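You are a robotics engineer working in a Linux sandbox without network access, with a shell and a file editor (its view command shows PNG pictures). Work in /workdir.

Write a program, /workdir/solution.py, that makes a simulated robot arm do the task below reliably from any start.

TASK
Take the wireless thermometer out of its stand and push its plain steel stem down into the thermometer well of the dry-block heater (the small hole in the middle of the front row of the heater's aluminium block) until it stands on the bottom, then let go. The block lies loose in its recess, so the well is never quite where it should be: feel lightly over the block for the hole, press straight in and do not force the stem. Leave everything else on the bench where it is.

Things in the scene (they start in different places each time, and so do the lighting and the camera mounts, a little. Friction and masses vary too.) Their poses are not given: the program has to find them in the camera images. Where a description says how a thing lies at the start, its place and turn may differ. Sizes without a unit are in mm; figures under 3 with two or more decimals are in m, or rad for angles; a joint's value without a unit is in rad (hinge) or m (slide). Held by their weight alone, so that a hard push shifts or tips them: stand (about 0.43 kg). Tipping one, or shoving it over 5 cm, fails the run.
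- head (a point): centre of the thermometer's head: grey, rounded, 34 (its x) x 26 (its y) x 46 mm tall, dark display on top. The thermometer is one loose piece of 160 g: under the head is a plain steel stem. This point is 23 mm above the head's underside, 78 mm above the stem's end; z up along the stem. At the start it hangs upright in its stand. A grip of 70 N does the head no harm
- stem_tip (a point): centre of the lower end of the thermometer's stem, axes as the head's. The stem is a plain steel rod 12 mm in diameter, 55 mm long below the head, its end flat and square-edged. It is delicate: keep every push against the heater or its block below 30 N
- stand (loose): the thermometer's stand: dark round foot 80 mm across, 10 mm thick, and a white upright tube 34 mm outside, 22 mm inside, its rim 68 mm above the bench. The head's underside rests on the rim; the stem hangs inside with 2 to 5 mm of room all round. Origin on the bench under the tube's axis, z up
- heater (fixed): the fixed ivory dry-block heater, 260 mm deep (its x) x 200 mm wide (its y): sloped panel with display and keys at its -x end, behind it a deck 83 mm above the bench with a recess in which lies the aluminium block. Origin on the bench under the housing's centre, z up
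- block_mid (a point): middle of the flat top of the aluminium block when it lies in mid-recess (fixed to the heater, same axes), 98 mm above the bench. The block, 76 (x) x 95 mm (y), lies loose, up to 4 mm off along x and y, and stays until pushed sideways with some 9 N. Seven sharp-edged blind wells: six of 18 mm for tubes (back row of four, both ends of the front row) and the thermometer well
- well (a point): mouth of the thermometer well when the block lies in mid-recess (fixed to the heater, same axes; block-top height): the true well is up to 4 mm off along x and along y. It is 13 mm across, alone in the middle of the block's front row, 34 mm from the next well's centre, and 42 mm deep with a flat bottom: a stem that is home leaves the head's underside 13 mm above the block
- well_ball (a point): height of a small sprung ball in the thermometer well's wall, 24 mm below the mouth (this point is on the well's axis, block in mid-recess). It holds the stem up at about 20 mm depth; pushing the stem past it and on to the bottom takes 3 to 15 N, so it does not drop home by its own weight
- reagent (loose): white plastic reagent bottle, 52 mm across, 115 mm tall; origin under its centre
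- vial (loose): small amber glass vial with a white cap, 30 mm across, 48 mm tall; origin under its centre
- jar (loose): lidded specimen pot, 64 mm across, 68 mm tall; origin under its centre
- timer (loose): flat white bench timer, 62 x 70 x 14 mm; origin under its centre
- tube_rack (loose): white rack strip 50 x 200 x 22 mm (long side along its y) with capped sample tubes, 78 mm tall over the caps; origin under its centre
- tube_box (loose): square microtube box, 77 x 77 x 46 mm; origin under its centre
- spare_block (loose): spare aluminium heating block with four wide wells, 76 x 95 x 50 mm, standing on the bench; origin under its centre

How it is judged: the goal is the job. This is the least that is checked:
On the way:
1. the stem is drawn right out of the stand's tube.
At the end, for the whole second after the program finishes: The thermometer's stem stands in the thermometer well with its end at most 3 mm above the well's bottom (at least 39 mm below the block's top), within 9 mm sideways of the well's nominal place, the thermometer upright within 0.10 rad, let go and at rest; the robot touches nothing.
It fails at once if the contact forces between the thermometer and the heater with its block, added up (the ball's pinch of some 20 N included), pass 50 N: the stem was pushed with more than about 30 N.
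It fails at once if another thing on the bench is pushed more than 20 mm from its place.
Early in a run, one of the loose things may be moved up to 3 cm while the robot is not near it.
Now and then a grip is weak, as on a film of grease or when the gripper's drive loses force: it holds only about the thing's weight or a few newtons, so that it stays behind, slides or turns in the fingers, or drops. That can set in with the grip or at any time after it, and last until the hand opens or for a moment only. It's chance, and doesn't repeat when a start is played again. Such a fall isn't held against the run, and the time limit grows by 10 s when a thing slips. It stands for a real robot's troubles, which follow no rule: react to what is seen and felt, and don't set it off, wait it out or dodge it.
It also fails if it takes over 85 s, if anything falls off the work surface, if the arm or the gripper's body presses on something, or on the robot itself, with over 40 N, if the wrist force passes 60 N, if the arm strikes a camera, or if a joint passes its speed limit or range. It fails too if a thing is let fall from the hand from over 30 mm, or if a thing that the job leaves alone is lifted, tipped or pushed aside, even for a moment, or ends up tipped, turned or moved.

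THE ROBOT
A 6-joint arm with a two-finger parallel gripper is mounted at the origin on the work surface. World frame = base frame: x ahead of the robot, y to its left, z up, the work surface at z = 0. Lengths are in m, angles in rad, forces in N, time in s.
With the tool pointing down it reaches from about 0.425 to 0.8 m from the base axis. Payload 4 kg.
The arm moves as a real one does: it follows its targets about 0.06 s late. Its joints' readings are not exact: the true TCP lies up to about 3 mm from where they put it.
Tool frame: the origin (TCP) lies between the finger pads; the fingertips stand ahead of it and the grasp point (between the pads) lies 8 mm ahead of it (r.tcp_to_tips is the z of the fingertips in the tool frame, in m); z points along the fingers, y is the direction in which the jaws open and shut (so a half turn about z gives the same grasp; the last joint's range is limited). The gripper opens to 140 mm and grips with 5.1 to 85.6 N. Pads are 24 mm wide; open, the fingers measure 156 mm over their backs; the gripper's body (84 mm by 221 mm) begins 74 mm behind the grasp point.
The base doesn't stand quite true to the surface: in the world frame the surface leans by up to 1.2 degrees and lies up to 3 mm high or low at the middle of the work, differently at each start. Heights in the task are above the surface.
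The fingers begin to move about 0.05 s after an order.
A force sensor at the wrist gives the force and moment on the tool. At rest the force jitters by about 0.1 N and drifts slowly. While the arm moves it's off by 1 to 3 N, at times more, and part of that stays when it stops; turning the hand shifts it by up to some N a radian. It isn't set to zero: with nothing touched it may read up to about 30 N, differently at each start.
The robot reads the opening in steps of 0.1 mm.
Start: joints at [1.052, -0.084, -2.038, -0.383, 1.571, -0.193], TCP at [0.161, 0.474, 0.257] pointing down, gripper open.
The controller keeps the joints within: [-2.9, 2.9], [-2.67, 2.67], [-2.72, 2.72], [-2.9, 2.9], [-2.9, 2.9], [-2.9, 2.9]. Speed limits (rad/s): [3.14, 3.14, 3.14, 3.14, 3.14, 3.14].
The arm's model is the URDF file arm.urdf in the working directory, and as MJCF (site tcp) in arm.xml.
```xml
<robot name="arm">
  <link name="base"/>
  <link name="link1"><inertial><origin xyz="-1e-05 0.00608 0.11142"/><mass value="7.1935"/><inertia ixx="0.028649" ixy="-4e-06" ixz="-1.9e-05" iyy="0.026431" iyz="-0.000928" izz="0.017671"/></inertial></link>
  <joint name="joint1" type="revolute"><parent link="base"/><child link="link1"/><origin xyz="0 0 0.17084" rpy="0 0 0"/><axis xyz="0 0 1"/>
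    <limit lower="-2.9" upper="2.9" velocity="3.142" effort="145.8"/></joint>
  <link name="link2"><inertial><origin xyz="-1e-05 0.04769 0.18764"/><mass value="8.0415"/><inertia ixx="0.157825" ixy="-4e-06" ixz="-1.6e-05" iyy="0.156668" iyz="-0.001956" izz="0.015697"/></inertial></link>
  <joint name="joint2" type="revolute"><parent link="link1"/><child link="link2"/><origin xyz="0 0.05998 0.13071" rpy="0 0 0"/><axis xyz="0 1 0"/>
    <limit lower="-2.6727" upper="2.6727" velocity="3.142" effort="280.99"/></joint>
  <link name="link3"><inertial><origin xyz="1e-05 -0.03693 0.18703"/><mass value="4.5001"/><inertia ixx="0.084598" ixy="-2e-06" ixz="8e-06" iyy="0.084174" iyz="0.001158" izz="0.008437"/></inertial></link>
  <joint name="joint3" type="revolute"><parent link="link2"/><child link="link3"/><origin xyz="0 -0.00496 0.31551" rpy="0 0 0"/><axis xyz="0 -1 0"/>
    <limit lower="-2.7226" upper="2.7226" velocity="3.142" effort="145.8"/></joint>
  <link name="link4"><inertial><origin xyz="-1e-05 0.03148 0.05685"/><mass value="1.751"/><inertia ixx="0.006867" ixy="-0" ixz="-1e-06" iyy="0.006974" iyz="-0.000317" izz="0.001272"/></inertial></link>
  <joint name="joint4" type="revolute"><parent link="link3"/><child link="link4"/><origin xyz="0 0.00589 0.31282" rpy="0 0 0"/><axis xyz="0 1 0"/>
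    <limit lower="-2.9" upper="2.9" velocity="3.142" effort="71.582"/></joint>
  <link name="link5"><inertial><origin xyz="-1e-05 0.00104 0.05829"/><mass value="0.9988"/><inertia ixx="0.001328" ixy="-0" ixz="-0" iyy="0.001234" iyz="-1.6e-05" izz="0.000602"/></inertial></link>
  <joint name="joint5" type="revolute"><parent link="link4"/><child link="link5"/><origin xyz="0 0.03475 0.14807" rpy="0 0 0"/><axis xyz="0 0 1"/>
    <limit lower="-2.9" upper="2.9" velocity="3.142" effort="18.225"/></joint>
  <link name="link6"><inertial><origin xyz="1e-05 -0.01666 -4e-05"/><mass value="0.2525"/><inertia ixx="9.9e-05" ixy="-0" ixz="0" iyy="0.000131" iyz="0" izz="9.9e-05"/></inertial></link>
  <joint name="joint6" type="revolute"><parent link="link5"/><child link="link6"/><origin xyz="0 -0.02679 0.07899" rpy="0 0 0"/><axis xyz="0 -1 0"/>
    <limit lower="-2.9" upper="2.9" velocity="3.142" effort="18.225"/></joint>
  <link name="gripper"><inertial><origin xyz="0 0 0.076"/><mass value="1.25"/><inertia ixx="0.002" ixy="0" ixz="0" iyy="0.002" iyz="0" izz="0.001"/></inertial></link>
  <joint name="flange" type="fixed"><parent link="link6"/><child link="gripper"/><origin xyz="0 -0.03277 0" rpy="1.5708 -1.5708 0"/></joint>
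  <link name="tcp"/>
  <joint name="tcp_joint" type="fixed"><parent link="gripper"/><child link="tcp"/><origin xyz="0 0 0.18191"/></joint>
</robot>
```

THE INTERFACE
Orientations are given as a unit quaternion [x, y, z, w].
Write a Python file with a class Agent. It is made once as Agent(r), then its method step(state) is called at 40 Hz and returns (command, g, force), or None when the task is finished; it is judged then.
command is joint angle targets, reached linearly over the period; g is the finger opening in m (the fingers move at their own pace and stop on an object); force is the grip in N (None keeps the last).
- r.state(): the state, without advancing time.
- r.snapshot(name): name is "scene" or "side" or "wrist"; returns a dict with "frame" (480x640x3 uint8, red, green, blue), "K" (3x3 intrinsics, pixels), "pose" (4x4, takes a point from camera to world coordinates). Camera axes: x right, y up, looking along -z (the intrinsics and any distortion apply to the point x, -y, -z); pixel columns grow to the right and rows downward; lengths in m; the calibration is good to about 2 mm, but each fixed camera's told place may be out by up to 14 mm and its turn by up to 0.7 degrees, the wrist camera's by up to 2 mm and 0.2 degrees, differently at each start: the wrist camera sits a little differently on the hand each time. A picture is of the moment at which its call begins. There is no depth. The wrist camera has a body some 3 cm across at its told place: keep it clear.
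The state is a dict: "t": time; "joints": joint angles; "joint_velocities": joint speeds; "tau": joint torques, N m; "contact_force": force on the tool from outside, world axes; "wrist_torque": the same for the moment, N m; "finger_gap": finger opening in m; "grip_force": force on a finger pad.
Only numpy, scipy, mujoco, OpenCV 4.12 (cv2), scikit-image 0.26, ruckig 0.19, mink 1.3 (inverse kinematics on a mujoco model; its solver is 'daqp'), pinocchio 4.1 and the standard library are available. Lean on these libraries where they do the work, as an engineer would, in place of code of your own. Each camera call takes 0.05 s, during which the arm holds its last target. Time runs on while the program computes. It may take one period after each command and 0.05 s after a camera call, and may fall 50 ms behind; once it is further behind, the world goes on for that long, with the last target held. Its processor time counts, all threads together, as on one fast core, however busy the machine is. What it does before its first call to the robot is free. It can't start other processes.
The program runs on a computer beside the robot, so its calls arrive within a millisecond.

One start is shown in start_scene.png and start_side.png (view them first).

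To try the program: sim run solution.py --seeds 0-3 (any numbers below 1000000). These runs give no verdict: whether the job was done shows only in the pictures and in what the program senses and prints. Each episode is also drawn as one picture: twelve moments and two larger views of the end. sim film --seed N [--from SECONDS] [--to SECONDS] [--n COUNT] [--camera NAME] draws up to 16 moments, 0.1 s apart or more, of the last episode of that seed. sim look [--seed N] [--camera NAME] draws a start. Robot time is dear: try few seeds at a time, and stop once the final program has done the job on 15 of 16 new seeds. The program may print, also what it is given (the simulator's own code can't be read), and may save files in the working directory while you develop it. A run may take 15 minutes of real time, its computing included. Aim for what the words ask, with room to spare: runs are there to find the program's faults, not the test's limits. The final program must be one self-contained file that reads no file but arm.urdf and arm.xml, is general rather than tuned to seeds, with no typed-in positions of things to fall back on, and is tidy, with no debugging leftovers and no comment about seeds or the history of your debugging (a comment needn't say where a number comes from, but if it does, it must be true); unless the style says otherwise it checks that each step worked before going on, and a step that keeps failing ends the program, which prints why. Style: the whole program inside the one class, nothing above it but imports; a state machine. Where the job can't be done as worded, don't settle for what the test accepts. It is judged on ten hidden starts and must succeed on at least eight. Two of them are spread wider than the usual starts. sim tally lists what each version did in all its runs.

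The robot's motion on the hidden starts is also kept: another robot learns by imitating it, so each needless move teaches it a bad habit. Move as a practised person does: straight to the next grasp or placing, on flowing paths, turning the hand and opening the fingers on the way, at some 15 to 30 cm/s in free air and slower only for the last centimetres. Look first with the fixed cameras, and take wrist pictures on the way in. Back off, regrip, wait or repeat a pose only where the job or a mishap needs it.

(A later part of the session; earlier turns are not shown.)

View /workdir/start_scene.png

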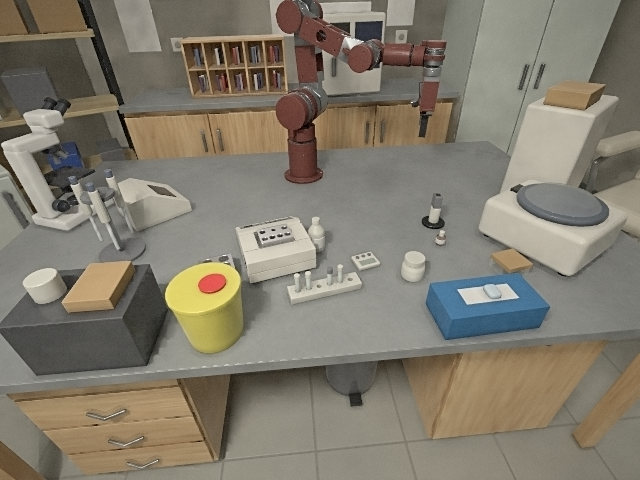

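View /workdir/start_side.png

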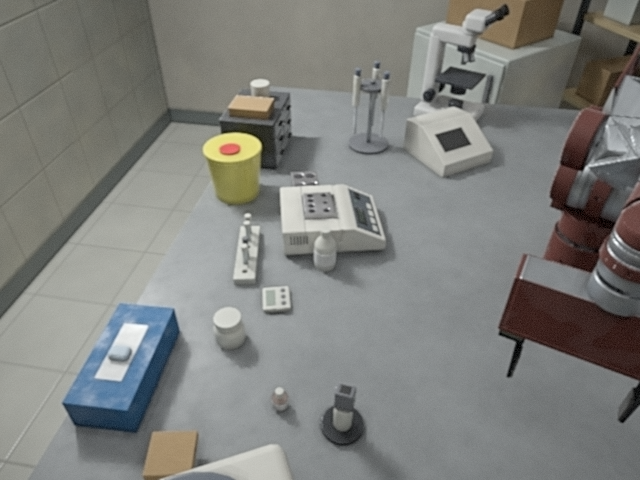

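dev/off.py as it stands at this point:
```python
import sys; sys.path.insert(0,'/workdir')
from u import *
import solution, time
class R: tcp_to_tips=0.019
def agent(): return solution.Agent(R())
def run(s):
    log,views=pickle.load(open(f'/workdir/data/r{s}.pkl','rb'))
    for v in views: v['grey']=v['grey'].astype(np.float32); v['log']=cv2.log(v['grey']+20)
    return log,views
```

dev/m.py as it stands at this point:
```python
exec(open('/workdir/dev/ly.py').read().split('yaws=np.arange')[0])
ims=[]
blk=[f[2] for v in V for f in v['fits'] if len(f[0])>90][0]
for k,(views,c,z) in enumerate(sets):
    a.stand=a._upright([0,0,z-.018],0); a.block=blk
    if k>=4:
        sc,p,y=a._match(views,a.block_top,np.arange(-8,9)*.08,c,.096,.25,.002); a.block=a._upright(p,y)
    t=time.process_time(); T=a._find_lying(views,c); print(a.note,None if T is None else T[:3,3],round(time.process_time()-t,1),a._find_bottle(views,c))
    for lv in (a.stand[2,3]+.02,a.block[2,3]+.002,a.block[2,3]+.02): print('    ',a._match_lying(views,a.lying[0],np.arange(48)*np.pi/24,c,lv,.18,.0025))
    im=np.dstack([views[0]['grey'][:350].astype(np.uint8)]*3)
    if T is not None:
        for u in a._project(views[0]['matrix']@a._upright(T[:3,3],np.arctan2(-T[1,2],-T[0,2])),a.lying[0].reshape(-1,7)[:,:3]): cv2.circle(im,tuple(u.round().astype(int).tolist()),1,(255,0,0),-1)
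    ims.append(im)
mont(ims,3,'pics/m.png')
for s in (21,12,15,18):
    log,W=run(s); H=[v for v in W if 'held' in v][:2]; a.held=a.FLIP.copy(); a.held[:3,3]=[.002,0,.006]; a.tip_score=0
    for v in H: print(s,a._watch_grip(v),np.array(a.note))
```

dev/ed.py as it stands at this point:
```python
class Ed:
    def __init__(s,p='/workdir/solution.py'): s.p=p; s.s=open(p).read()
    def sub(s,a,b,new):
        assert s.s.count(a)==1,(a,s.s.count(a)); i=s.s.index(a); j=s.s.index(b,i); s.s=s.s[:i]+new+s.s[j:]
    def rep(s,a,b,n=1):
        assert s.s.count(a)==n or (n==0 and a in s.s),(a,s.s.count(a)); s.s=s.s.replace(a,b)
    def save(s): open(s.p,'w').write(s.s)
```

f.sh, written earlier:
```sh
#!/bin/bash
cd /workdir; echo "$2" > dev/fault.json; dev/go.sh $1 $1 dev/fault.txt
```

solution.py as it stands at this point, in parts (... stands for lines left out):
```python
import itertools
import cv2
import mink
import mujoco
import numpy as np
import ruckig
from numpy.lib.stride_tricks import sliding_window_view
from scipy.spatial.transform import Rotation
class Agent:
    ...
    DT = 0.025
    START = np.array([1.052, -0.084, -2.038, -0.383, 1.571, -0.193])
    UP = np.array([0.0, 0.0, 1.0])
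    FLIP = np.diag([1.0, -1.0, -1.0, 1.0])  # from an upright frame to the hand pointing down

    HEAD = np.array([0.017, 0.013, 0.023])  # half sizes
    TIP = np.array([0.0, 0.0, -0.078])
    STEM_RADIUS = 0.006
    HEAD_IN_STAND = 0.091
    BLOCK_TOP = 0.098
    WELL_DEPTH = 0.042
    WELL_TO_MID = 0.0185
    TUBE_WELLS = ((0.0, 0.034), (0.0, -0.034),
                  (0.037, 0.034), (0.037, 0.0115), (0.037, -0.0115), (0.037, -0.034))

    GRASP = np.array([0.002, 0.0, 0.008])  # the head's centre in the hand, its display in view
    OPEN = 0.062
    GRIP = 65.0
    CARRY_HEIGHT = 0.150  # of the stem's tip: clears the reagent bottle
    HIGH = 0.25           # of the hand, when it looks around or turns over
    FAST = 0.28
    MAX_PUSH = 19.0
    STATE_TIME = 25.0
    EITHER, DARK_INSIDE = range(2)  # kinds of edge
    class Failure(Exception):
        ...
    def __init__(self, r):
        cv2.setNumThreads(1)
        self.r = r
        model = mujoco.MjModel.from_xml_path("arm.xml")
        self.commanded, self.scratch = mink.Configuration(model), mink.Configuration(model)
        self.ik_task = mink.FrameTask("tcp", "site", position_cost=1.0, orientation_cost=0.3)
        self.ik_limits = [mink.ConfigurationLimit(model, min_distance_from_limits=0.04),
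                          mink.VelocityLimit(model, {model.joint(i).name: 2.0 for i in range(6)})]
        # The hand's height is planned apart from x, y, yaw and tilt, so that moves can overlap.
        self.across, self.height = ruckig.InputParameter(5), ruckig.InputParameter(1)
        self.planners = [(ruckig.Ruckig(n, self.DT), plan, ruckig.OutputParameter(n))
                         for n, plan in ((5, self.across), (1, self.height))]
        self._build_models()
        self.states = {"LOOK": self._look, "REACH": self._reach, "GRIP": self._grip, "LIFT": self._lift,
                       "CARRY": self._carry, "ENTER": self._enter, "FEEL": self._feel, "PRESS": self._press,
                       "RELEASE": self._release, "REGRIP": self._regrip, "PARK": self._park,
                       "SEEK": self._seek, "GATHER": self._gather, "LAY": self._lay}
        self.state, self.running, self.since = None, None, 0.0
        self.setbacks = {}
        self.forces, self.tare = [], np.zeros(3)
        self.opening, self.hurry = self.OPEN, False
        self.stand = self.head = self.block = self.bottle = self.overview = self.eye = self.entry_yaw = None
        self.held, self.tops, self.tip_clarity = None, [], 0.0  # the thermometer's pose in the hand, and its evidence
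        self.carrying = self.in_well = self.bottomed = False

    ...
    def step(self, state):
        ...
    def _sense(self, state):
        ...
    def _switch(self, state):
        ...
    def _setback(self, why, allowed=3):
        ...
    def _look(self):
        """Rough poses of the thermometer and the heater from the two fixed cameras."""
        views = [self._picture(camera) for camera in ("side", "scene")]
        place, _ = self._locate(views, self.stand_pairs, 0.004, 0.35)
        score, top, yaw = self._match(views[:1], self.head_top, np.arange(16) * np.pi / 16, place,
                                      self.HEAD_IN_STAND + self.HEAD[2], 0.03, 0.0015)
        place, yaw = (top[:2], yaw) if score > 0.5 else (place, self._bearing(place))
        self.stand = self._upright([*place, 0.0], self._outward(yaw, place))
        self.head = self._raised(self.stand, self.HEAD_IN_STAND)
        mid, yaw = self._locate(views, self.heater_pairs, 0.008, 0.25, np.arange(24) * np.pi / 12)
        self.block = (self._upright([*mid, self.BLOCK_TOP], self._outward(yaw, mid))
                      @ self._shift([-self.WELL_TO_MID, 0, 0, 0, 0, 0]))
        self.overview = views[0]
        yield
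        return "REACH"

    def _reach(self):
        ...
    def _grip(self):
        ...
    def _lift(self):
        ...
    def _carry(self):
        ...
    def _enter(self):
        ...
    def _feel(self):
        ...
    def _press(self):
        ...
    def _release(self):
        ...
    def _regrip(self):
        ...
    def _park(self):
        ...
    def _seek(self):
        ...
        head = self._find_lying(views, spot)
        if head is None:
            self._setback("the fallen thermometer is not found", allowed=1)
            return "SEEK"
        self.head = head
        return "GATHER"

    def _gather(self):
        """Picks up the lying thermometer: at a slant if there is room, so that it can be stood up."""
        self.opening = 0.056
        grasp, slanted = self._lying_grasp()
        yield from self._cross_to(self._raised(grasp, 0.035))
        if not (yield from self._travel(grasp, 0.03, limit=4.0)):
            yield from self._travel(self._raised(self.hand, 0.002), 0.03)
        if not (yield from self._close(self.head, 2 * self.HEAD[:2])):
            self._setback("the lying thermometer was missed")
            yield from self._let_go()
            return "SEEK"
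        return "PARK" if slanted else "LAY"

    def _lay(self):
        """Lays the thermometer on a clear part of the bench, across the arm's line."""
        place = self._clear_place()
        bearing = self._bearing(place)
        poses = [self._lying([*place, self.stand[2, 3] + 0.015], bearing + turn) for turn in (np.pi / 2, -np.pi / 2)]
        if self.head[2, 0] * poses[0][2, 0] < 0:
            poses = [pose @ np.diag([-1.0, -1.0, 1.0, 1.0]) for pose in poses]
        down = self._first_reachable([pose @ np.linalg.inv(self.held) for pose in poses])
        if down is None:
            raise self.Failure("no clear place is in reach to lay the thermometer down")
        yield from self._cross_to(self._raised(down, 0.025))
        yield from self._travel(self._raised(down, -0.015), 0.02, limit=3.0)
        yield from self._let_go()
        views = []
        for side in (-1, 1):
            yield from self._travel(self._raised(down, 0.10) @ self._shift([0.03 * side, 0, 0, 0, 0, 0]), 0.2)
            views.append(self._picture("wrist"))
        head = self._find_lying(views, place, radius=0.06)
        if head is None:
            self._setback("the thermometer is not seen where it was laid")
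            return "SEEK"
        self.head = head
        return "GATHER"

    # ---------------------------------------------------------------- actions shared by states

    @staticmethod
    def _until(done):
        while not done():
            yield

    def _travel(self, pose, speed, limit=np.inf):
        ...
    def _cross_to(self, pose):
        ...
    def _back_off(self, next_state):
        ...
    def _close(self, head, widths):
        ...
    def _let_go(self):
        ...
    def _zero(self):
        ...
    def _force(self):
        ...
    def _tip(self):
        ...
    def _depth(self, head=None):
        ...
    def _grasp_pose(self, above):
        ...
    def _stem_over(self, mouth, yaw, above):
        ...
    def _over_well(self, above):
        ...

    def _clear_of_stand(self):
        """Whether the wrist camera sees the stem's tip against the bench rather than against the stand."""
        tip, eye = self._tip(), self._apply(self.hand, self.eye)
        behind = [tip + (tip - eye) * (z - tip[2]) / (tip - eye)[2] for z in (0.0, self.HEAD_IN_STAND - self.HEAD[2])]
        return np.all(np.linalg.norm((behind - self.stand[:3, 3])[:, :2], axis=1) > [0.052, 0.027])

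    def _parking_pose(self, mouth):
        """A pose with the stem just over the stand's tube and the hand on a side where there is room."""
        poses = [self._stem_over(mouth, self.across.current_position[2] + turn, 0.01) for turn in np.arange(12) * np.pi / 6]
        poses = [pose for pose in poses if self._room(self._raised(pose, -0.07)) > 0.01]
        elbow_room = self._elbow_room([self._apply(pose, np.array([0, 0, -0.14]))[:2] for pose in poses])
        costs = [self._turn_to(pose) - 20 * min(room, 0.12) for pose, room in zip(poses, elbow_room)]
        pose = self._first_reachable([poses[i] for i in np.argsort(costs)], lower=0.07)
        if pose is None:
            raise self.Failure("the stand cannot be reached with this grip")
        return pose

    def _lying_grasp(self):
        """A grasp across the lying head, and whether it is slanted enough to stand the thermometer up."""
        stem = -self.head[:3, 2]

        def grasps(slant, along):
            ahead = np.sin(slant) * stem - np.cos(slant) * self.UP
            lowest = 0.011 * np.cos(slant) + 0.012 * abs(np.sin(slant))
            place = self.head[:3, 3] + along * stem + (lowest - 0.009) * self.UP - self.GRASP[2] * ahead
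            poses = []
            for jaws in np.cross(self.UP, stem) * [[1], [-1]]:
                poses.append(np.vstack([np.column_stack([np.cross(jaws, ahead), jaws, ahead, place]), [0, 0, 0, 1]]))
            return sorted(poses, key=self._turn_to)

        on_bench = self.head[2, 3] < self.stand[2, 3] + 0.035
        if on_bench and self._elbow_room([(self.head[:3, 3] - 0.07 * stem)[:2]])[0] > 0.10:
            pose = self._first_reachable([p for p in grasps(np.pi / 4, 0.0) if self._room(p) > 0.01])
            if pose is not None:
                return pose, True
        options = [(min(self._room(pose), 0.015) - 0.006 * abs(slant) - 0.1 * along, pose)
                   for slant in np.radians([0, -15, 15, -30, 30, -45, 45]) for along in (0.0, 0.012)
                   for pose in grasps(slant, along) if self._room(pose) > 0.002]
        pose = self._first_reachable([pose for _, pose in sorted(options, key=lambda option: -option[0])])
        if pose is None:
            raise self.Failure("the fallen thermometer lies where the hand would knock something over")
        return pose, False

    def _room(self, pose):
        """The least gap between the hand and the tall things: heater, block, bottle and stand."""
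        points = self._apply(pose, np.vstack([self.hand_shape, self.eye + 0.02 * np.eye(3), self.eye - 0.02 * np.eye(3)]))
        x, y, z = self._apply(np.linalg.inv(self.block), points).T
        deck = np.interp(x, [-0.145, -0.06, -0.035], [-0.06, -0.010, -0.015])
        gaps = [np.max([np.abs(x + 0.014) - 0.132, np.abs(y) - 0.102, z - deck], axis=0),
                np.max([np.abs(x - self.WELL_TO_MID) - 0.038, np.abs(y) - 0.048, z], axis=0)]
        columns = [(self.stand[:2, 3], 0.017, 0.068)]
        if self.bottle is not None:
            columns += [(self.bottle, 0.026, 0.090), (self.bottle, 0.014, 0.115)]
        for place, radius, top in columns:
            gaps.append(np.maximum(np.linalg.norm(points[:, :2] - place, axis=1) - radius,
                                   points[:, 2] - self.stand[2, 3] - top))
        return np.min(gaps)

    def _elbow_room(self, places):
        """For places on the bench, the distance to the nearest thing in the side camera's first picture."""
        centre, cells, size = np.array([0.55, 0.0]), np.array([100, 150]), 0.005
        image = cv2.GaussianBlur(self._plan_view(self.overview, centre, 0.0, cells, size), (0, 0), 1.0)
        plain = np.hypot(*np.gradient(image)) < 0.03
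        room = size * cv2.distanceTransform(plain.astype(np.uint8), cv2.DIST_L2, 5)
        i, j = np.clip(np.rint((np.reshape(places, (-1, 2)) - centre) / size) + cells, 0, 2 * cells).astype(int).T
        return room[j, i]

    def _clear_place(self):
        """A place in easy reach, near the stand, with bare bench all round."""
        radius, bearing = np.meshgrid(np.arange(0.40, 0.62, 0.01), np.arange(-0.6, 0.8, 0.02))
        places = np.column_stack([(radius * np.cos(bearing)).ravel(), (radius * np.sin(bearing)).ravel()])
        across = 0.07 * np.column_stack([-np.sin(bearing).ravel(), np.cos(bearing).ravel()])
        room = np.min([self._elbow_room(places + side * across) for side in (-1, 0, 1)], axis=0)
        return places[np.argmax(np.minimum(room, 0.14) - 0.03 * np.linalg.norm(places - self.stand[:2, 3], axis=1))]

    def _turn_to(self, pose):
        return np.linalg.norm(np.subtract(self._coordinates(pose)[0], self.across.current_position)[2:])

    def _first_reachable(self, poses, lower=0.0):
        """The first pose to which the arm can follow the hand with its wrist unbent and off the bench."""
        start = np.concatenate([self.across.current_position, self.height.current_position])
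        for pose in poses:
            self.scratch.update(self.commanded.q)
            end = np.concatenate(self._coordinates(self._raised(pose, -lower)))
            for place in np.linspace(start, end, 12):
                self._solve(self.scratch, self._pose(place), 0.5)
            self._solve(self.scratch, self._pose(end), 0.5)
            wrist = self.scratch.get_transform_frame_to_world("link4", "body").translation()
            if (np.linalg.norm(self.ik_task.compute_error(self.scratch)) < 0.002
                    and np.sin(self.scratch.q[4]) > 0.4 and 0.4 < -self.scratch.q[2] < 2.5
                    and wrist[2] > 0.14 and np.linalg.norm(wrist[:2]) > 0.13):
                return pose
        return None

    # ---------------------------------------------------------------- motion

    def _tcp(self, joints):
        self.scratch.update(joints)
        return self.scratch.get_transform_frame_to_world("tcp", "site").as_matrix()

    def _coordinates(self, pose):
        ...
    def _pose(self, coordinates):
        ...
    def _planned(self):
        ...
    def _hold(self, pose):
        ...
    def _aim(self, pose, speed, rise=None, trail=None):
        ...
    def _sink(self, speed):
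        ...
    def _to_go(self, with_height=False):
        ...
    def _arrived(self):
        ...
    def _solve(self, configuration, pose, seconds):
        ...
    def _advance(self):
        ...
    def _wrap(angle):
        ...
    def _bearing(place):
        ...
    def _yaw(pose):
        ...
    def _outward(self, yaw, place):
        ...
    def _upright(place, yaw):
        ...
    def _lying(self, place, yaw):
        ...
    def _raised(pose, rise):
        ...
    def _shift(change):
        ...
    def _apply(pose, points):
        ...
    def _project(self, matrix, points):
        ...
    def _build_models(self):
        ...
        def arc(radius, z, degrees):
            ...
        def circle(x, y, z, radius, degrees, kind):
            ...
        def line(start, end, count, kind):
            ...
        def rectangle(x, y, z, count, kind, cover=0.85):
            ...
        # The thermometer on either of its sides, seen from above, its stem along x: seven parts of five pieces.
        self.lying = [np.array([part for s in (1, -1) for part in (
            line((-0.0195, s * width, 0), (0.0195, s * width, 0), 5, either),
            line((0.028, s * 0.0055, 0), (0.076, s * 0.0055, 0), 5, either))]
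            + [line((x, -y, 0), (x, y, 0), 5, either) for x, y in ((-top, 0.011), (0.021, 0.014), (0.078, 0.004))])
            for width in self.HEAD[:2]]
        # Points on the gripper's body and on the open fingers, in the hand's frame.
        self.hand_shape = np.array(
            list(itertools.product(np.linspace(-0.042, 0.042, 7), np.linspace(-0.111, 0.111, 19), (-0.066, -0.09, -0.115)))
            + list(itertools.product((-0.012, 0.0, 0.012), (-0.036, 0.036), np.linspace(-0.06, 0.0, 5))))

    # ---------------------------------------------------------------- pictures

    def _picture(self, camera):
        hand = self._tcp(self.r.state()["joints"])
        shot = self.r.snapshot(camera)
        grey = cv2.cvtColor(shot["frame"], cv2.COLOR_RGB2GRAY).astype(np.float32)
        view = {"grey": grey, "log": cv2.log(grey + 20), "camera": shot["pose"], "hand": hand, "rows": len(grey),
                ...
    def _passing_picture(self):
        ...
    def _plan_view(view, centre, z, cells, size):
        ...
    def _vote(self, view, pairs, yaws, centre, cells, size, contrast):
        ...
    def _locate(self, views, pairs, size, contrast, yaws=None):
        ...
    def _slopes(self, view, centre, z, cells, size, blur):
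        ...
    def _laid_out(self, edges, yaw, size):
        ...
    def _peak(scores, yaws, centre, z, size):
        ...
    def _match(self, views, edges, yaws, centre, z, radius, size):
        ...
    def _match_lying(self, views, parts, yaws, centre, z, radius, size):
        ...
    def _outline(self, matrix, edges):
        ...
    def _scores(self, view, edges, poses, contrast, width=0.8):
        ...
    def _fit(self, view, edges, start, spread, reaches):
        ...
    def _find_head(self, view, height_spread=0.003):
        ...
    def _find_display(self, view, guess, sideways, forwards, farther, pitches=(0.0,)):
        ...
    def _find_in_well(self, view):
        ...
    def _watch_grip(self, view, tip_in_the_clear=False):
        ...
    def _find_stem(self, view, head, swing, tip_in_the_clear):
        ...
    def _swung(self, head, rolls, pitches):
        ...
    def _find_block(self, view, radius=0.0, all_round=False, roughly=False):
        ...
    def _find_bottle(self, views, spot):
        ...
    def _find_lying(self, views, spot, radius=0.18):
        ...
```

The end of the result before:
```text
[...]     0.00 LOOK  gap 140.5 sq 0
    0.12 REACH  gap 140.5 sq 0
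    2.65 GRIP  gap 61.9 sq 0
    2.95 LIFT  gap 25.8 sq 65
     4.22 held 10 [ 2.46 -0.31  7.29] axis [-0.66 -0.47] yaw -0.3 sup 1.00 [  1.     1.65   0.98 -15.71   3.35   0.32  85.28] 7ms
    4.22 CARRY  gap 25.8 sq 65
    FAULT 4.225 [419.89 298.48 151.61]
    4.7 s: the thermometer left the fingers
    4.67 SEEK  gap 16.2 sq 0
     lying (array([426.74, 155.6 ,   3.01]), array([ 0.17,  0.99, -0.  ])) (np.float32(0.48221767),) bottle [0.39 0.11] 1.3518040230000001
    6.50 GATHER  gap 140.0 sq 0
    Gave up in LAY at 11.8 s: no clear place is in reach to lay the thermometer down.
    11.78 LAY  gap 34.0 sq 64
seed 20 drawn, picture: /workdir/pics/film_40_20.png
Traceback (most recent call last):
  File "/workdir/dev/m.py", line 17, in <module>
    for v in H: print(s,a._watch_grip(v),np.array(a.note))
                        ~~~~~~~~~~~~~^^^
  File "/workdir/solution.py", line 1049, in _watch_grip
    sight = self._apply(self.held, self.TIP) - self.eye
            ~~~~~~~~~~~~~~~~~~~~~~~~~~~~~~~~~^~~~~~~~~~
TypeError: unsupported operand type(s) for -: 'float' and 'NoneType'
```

```bash
cd /workdir; cat > dev/m.py <<'E'
from off import *
log,V=run(20); a=agent(); l=log[-1]
a.overview=V[0]; a.stand=a._upright([.415,.36,-.008],0); a.held=l['held']; a.head=l['hand']@l['held']; a.commanded.update(l['joints']); a._hold(l['hand'])
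print(l['hand'],l['joints'],a.held)
p=a._clear_place(); print(p,a._elbow_room([p]))
g=np.stack(np.meshgrid(np.arange(.1,.9,.002),np.arange(-.5,.6,.002)),-1); R=a._elbow_room(g.reshape(-1,2)).reshape(g.shape[:2])
im=a._plan_view(V[0],(.5,.05),0,(200,275),.002)[:R.shape[0],:R.shape[1]]
cv2.imwrite('pics/m.png',np.hstack([np.exp(im)-20,np.clip(R*1500,0,255)[:im.shape[0]]]))
for turn in np.arange(8)*np.pi/4:
    pose=a._lying([*p,.007],a._bearing(p)+turn)
    if a.head[2,0]*pose[2,0]<0: pose=pose@np.diag([-1,-1,1,1.])
    h=pose@np.linalg.inv(a.held); ok=a._first_reachable([h]) is not None
    print(round(turn,2),ok,a._coordinates(h)[0],a.scratch.q,a.scratch.get_transform_frame_to_world('link4','body').translation(),np.linalg.norm(a.ik_task.compute_error(a.scratch)).round(4))
F=np.array([x['contact_force'] for x in log]); F-=F[0]
for x,f in zip(log,F):
    if np.linalg.norm(f)>8: print(round(x['t'],2),x['state'],f,x['hand'][:3,3],x['finger_gap'])
E
python dev/m.py
```

View /workdir/pics/m.png

View /workdir/pics/film_40_20.png

```text
[[-0.1468 -0.9857 -0.0828  0.4277]
 [-0.8528  0.1685 -0.4943  0.1597]
 [ 0.5012 -0.0019 -0.8653  0.0206]
 [ 0.      0.      0.      1.    ]] [ 0.375   0.5316 -2.1414 -0.8124  1.1267  2.1815] [[ 0.5012 -0.0004  0.8653 -0.0052]
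 [-0.0019  1.      0.0016  0.0003]
 [-0.8653 -0.0025  0.5012  0.0173]
 [ 0.      0.      0.      1.    ]]
[0.2844 0.2813] [0.0759]
0.0 False [ 0.2875  0.284  -2.3606 -0.371   0.3714] [ 0.5555  0.3936 -2.0917 -0.4093  1.4915  2.86  ] [0.2329 0.2162 0.3451] 0.0934
0.79 True [ 0.2847  0.2855 -1.5752 -0.525   0.0003] [ 0.7658  0.4049 -2.2293 -0.6815  1.2014  2.4132] [0.1569 0.2354 0.3181] 0.0
1.57 False [ 0.2816  0.2845 -0.7898 -0.3714 -0.371 ] [ 0.8531  0.6369 -2.5263 -1.553   1.0472  1.6534] [0.0731 0.1763 0.2425] 0.0
2.36 False [ 0.2802  0.2816 -0.0044 -0.0003 -0.525 ] [ 0.7562  1.3154 -2.5428 -2.686   1.2195  0.6889] [0.0308 0.1128 0.1454] 0.0
3.14 False [ 0.2812  0.2786  0.781   0.371  -0.3714] [ 0.445   1.4117 -2.5695 -2.86    1.7307 -0.3013] [0.0448 0.0888 0.1427] 0.052
3.93 False [ 0.2841  0.2771  1.5664  0.525  -0.0003] [ 0.2245  1.1234 -2.6826 -2.3781  2.0797 -1.3013] [0.0757 0.0798 0.1918] 0.0185
4.71 False [0.2871 0.2782 2.3518 0.3714 0.371 ] [ 0.2468  0.3399 -2.5248 -1.0053  2.0157 -2.1707] [0.17   0.1057 0.2981] 0.0
5.5 True [0.2885 0.281  3.1372 0.0003 0.525 ] [ 0.4075  0.3534 -2.1842 -0.4781  1.771  -2.7798] [0.2392 0.1696 0.3401] 0.0
4.3 CARRY [ 1.5026 -8.0356 -2.3353] [0.418  0.2874 0.2369] 0.025752
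11.4 GATHER [-8.2286 -0.4094 15.3116] [0.4277 0.1595 0.0187] 0.056028
11.43 GATHER [-14.07    -0.6548  23.8993] [0.4277 0.1595 0.0185] 0.055912
11.45 GATHER [-14.235    0.2302  26.0666] [0.4277 0.1595 0.0184] 0.055912
11.47 GATHER [-9.8756 -1.6019 16.1992] [0.4276 0.1596 0.0187] 0.055912
11.5 GATHER [-7.1496 -1.1825 10.933 ] [0.4277 0.1595 0.0188] 0.055912
11.53 GATHER [-5.4232 -0.8909  8.8955] [0.4276 0.1595 0.0189] 0.055912
[ WARN:0@0.691] global loadsave.cpp:1063 imwrite_ Unsupported depth image for selected encoder is fallbacked to CV_8U.
```

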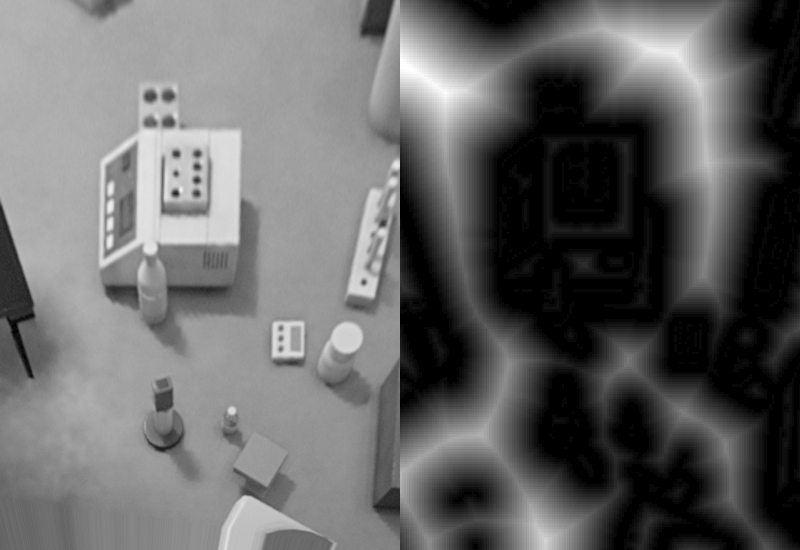

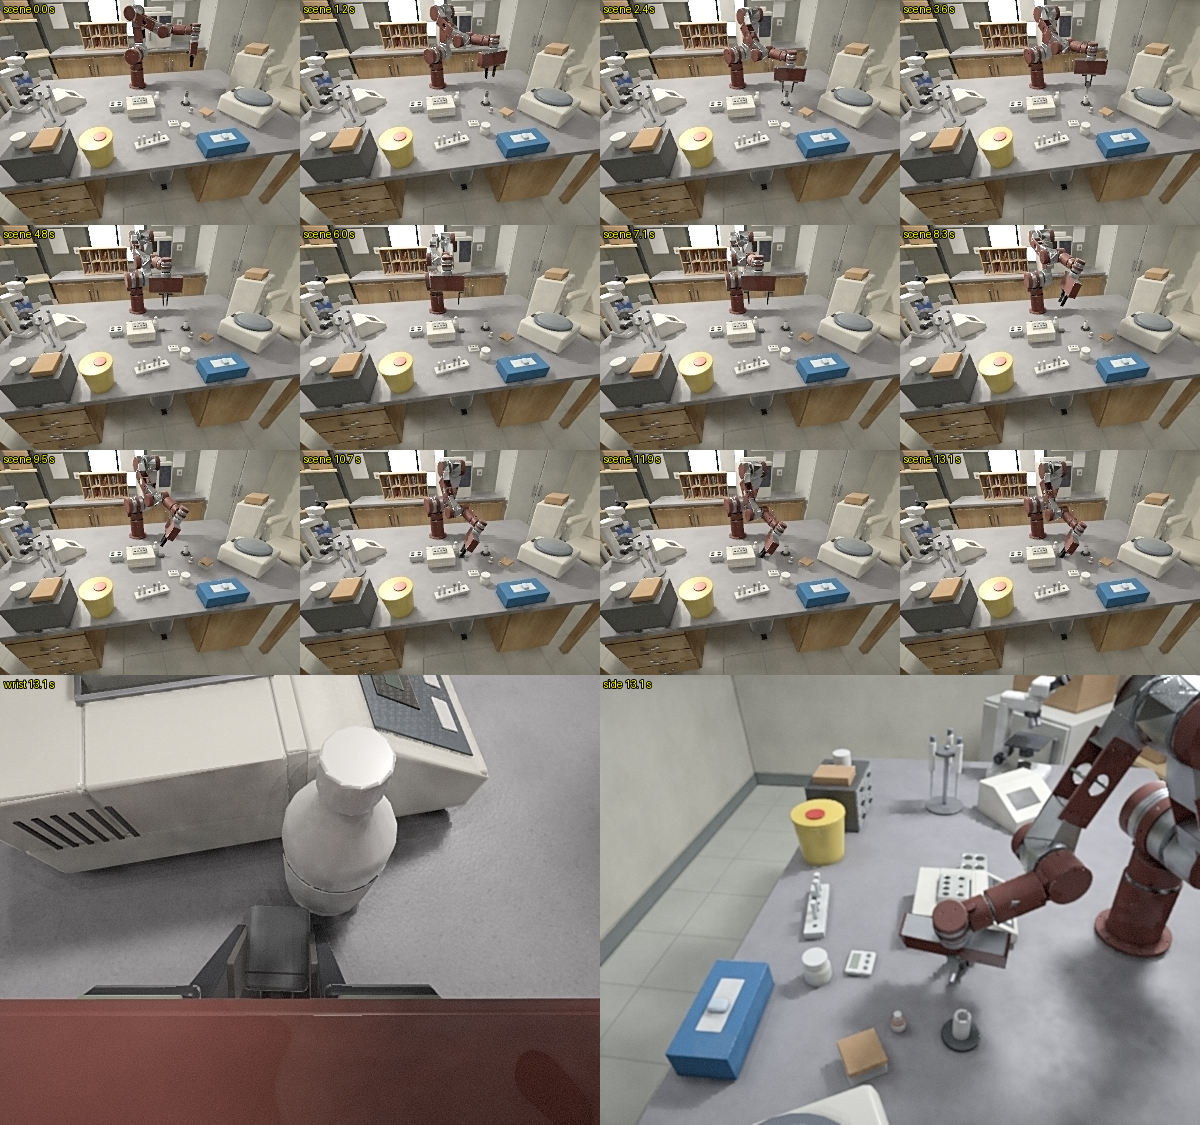

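```bash
cd /workdir; cat > dev/p.py <<'E'
from ed import *
e=Ed()
e.rep("        self.overview = views[0]\n","        self.overview = views\n")
e.sub("    def _gather(self):","    # ---------------------------------------------------------------- actions shared",'''    def _gather(self):
        """Picks up the lying thermometer: at a slant if there is room, so that it can be stood up."""
        self.opening = 0.056
        grasp = self._slanted_grasp(self.head)
        slanted = grasp is not None
        if not slanted:
            grasp = self._safest_grasp(self.head)
        yield from self._cross_to(self._raised(grasp, 0.014))
        touched = not (yield from self._travel(self._raised(grasp, -0.010), 0.015, limit=3.0))
        surface = self._apply(self.hand, np.array([[x, 0, self.r.tcp_to_tips] for x in (-0.012, 0.012)]))[:, 2].min()
        if touched:
            yield from self._travel(self._raised(self.hand, 0.003), 0.03)
        if not (yield from self._close(self.head, 2 * self.HEAD[:2])):
            self._setback("the lying thermometer was missed", allowed=2)
            yield from self._let_go()
            return "SEEK"
        if touched:  # the fingertips have measured the height, and the grip tells which side is down
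            self.head[2, 3] = surface + self.HEAD[0] + self.HEAD[1] - self.gap / 2
            self.held = np.linalg.inv(self.hand) @ self.head
        return "PARK" if slanted else "LAY"

    def _lay(self):
        """Lays the thermometer on a clear part of the bench, where it can be gripped at a slant."""
        down = self._laying_pose()
        yield from self._cross_to(self._raised(down, 0.02))
        yield from self._travel(self._raised(down, -0.02), 0.015, limit=3.0)
        place = (self.hand @ self.held)[:2, 3]
        yield from self._let_go()
        views = []
        for rise in (0.07, 0.13):
            yield from self._travel(self._raised(down, rise), 0.2)
            views.append(self._picture("wrist"))
        head = self._find_lying(views, place, radius=0.04)
        if head is None:
            self._setback("the thermometer is not seen where it was laid")
            return "SEEK"
        self.head = head
        return "GATHER"

''')
e.sub("    def _parking_pose(","    def _turn_to(",'''    def _parking_pose(self, mouth):
        """A pose with the stem just over the stand's tube and the hand on a side where there is room."""
        yaws = self.across.current_position[2] + np.arange(12) * np.pi / 6
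        poses = sorted((self._stem_over(mouth, yaw, 0.01) for yaw in yaws), key=lambda pose: self._turn_to(pose)
                       - 20 * min(self._bare_bench(self._apply(pose, np.array([[0, 0, -0.14]])))[0], 0.08))
        for pose in poses:
            if self._room(self._raised(pose, -0.065)) > 0.005 and self._reachable(self._raised(pose, -0.065)):
                return pose
        raise self.Failure("the stand cannot be reached with this grip")

    def _lying_grasps(self, head, slant, along=0.0):
        """The two grasps across a lying head that lean towards its top by a slant, the nearer turn first."""
        stem = -head[:3, 2]
        ahead = np.sin(slant) * stem - np.cos(slant) * self.UP
        lowest = 0.011 * np.cos(slant) + 0.012 * abs(np.sin(slant))  # corner of a pad below the grasp point
        place = head[:3, 3] + along * stem + (lowest - 0.011) * self.UP - self.GRASP[2] * ahead
        return sorted((np.vstack([np.column_stack([np.cross(jaws, ahead), jaws, ahead, place]), [0, 0, 0, 1]])
                       for jaws in np.cross(self.UP, stem) * [[1], [-1]]), key=self._turn_to)

    def _slanted_grasp(self, head):
        """A grasp from which the thermometer can be stood up, or None."""
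        if head[2, 3] > self.stand[2, 3] + 0.035:
            return None
        return next((pose for pose in self._lying_grasps(head, np.pi / 4)
                     if self._room(pose) > 0.008 and self._reachable(pose)), None)

    def _safest_grasp(self, head):
        """The grasp on the lying head that keeps the hand best clear of the things around."""
        options = [(self._room(pose), 0.006 * abs(slant) + 0.1 * along, pose)
                   for slant in np.radians([0, -15, 15, -30, 30, -45, 45]) for along in (0.0, 0.012)
                   for pose in self._lying_grasps(head, slant, along)]
        for room, _, pose in sorted(options, key=lambda option: option[1] - min(option[0], 0.012)):
            if room > 0.002 and self._reachable(pose):
                return pose
        raise self.Failure("the fallen thermometer lies where the hand would knock something over")

    def _laying_pose(self):
        """The nearest pose that lays the thermometer on bare bench with room for a slanted grasp."""
        places = np.array([(radius * np.cos(bearing), radius * np.sin(bearing), self.stand[2, 3] + 0.015)
                           for radius in np.arange(0.42, 0.64, 0.03) for bearing in np.arange(-0.8, 1.2, 0.06)])
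        options = []
        for place in places[np.argsort(-self._bare_bench(places))[:25]]:
            for yaw in np.arange(12) * np.pi / 6:
                head = self._lying(place, yaw)
                pose = head @ np.linalg.inv(self.held)
                if self._bare_bench(self._apply(head, np.linspace(self.TIP, self.HEAD[2] * self.UP, 5))).min() > 0.045:
                    options.append((self._turn_to(pose) + 8 * np.linalg.norm(place - self.stand[:3, 3]), head, pose))
        for _, head, pose in sorted(options, key=lambda option: option[0]):
            if self._room(pose) > 0.01 and self._reachable(pose) and self._slanted_grasp(head) is not None:
                return pose
        raise self.Failure("no clear place is in reach to lay the thermometer down")

    def _room(self, pose):
        """The least gap between the hand and the heater, the block, the stand, the bottle or lower things."""
        body = self._apply(pose, np.vstack([self.body_shape, self.eye + 0.02 * np.vstack([np.eye(3), -np.eye(3)])]))
        points = np.vstack([body, self._apply(pose, self.finger_shape)])
        x, y, z = self._apply(np.linalg.inv(self.block), points).T
        deck = np.interp(x, [-0.145, -0.06, -0.035], [-0.06, -0.010, -0.015])
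        gaps = [np.max([np.abs(x + 0.014) - 0.132, np.abs(y) - 0.102, z - deck], axis=0),
                np.max([np.abs(x - self.WELL_TO_MID) - 0.038, np.abs(y) - 0.048, z], axis=0),
                np.maximum(self._bare_bench(body) - 0.005, body[:, 2] - self.stand[2, 3] - self.LOW_THINGS)]
        columns = [(self.stand[:2, 3], 0.017, 0.068)]
        if self.bottle is not None:
            columns += [(self.bottle, 0.026, 0.090), (self.bottle, 0.014, 0.115)]
        for place, radius, top in columns:
            gaps.append(np.maximum(np.linalg.norm(points[:, :2] - place, axis=1) - radius,
                                   points[:, 2] - self.stand[2, 3] - top))
        return np.concatenate(gaps).min()

    def _bare_bench(self, places):
        """For places on the bench, how far one of the fixed cameras saw nothing but bench around them."""
        centre, cells, size = np.array([0.55, 0.0]), np.array([100, 150]), 0.005
        if self.bare is None:
            self.bare = 0.0
            for view in self.overview:
                image = cv2.GaussianBlur(self._plan_view(view, centre, 0.0, cells, size), (0, 0), 0.7)
                plain = (np.hypot(*np.gradient(image)) < 0.06).astype(np.uint8)
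                self.bare = np.maximum(self.bare, size * cv2.distanceTransform(plain, cv2.DIST_L2, 5))
        columns, rows = np.clip(np.rint((places[:, :2] - centre) / size) + cells, 0, 2 * cells).astype(int).T
        return self.bare[rows, columns]

''')
e.sub("    def _first_reachable(","    # ---------------------------------------------------------------- motion",'''    def _reachable(self, pose):
        """Whether the arm can follow the hand to a pose, its wrist clear of singularity, bench and base."""
        start = np.concatenate([self.across.current_position, self.height.current_position])
        end = np.concatenate(self._coordinates(pose))
        self.scratch.update(self.commanded.q)
        for place in [*np.linspace(start, end, 8), end]:
            self._solve(self.scratch, self._pose(place), 0.5)
        wrist = self.scratch.get_transform_frame_to_world("link4", "body").translation()
        return (np.linalg.norm(self.ik_task.compute_error(self.scratch)) < 0.002
                and np.sin(self.scratch.q[4]) > 0.4 and 0.4 < -self.scratch.q[2] < 2.5
                and wrist[2] > 0.14 and np.linalg.norm(wrist[:2]) > 0.17)

''')
e.sub("        self.hand_shape = np.array(","    # ---------------------------------------------------------------- pictures",'''        self.body_shape = np.array(list(itertools.product(
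            np.linspace(-0.042, 0.042, 7), np.linspace(-0.111, 0.111, 19), (-0.066, -0.09, -0.115))))
        self.finger_shape = np.array(list(itertools.product((-0.012, 0, 0.012), (-0.036, 0.036), np.linspace(-0.06, 0, 5))))

''')
e.rep("    HEAD_IN_STAND = 0.091\n","    HEAD_IN_STAND = 0.091\n    LOW_THINGS = 0.078  # no loose thing but the bottle is taller\n")
e.rep("self.bottle = self.overview = self.eye = self.entry_yaw = None","self.bottle = self.entry_yaw = None\n        self.overview = self.bare = self.eye = None")
e.save()
E
python dev/p.py; dev/f.sh 20 '{"state":"CARRY","when":"s._to_go()<0.36","n":10,"gap":0.03}' | grep -v ' block'
```

```text
seed 20: ran (71.3 s, 1.52 s of it while the program computed)
  peaks (forces smoothed over 0.04 s; joint_speed as a share of its limit): {'wrist_N': 12.82, 'joint_speed': 0.47}
    0.00 LOOK  gap 140.5 sq 0
    0.12 REACH  gap 140.5 sq 0
     1.55 head [416.42 359.56  87.91] axis [-0.02  0.  ] yaw -16.6 sup 0.55 0 39ms
     2.05 head [414.93 359.39  83.42] axis [-0.    0.01] yaw -16.7 sup 0.47 0 15ms
    2.65 GRIP  gap 61.9 sq 0
    2.95 LIFT  gap 25.8 sq 65
     4.22 held 10 [ 2.46 -0.31  7.29] axis [-0.66 -0.47] yaw -0.3 sup 1.00 [  1.     1.65   0.98 -15.71   3.35   0.32  85.28] 7ms
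    4.22 CARRY  gap 25.8 sq 65
    FAULT 4.225 [419.89 298.48 151.61]
    4.7 s: the thermometer left the fingers
    4.67 SEEK  gap 16.2 sq 0
     lying (array([426.74, 155.6 ,   3.01]), array([ 0.17,  0.99, -0.  ])) (np.float32(0.48221767),) bottle [0.39 0.11] 0.9157241549999999
    6.50 GATHER  gap 140.0 sq 0
    11.54 LAY  gap 33.6 sq 65
     lying (array([324.43, 504.98,   3.01]), array([-0.5 ,  0.87, -0.  ])) (np.float32(0.60829717),) bottle [0.39 0.11] 0.34796324999999984
    19.63 GATHER  gap 61.9 sq 0
    26.68 PARK  gap 33.6 sq 65
    27.1 s: the thermometer left the fingers
    27.10 SEEK  gap 17.4 sq 0
     lying (array([321.69, 501.9 ,   3.01]), array([-0.46,  0.89, -0.  ])) (np.float32(0.6039158),) bottle [0.32 0.74] 0.9399593370000003
    30.27 GATHER  gap 140.0 sq 0
    34.88 LAY  gap 33.8 sq 65
    35.4 s: the thermometer left the fingers
    35.42 SEEK  gap 16.9 sq 0
     lying (array([316.57, 497.53,   3.01]), array([-0.35,  0.94, -0.  ])) (np.float32(0.6172685),) bottle [0.32 0.74] 0.7918090200000005
    37.99 GATHER  gap 140.0 sq 0
    42.71 LAY  gap 33.8 sq 65
     lying (array([324.22, 504.95,   3.01]), array([-0.53,  0.85, -0.  ])) (np.float32(0.59389544),) bottle [0.32 0.74] 0.32801195899999946
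    49.08 GATHER  gap 61.9 sq 0
    54.45 PARK  gap 34.0 sq 64
    62.48 REACH  gap 61.9 sq 0
     64.47 head [417.77 361.5   82.06] axis [ 0.02 -0.  ] yaw 33.1 sup 0.57 [0.59] 19ms
     65.88 head [419.06 362.01  86.65] axis [-0.01 -0.01] yaw 32.8 sup 0.65 [0.59] 19ms
    66.45 GRIP  gap 61.9 sq 0
    66.75 LIFT  gap 25.8 sq 65
     67.83 held 10 [ 1.76 -0.11  8.79] axis [ 0.11 -0.68] yaw -0.4 sup 0.88 [  0.83   0.71   0.96 -14.21   1.61   0.81  86.78] 7ms
    67.83 CARRY  gap 25.8 sq 65
     69.17 held 10 [ 1.9  -0.07  8.42] axis [ 0.18 -0.69] yaw -0.2 sup 0.96 [  0.92   0.09   0.99 -14.94   1.65   0.87  86.42] 12ms
    69.17 ENTER [-1.3  20.53 51.69] gap 25.8 sq 65
     69.58 held 10 [ 1.87 -0.1   8.48] axis [ 0.17 -0.71] yaw -0.2 sup 0.92 [  0.92   0.21   0.99 -14.39   1.63   0.87  86.48] 4ms
     69.88 held 10 [ 1.79 -0.13  8.66] axis [ 0.15 -0.72] yaw -0.2 sup 0.92 [  0.92   0.21   0.99 -13.82   1.59   0.86  86.65] 7ms
seed 20 drawn, picture: /workdir/pics/film_41_20.png
```

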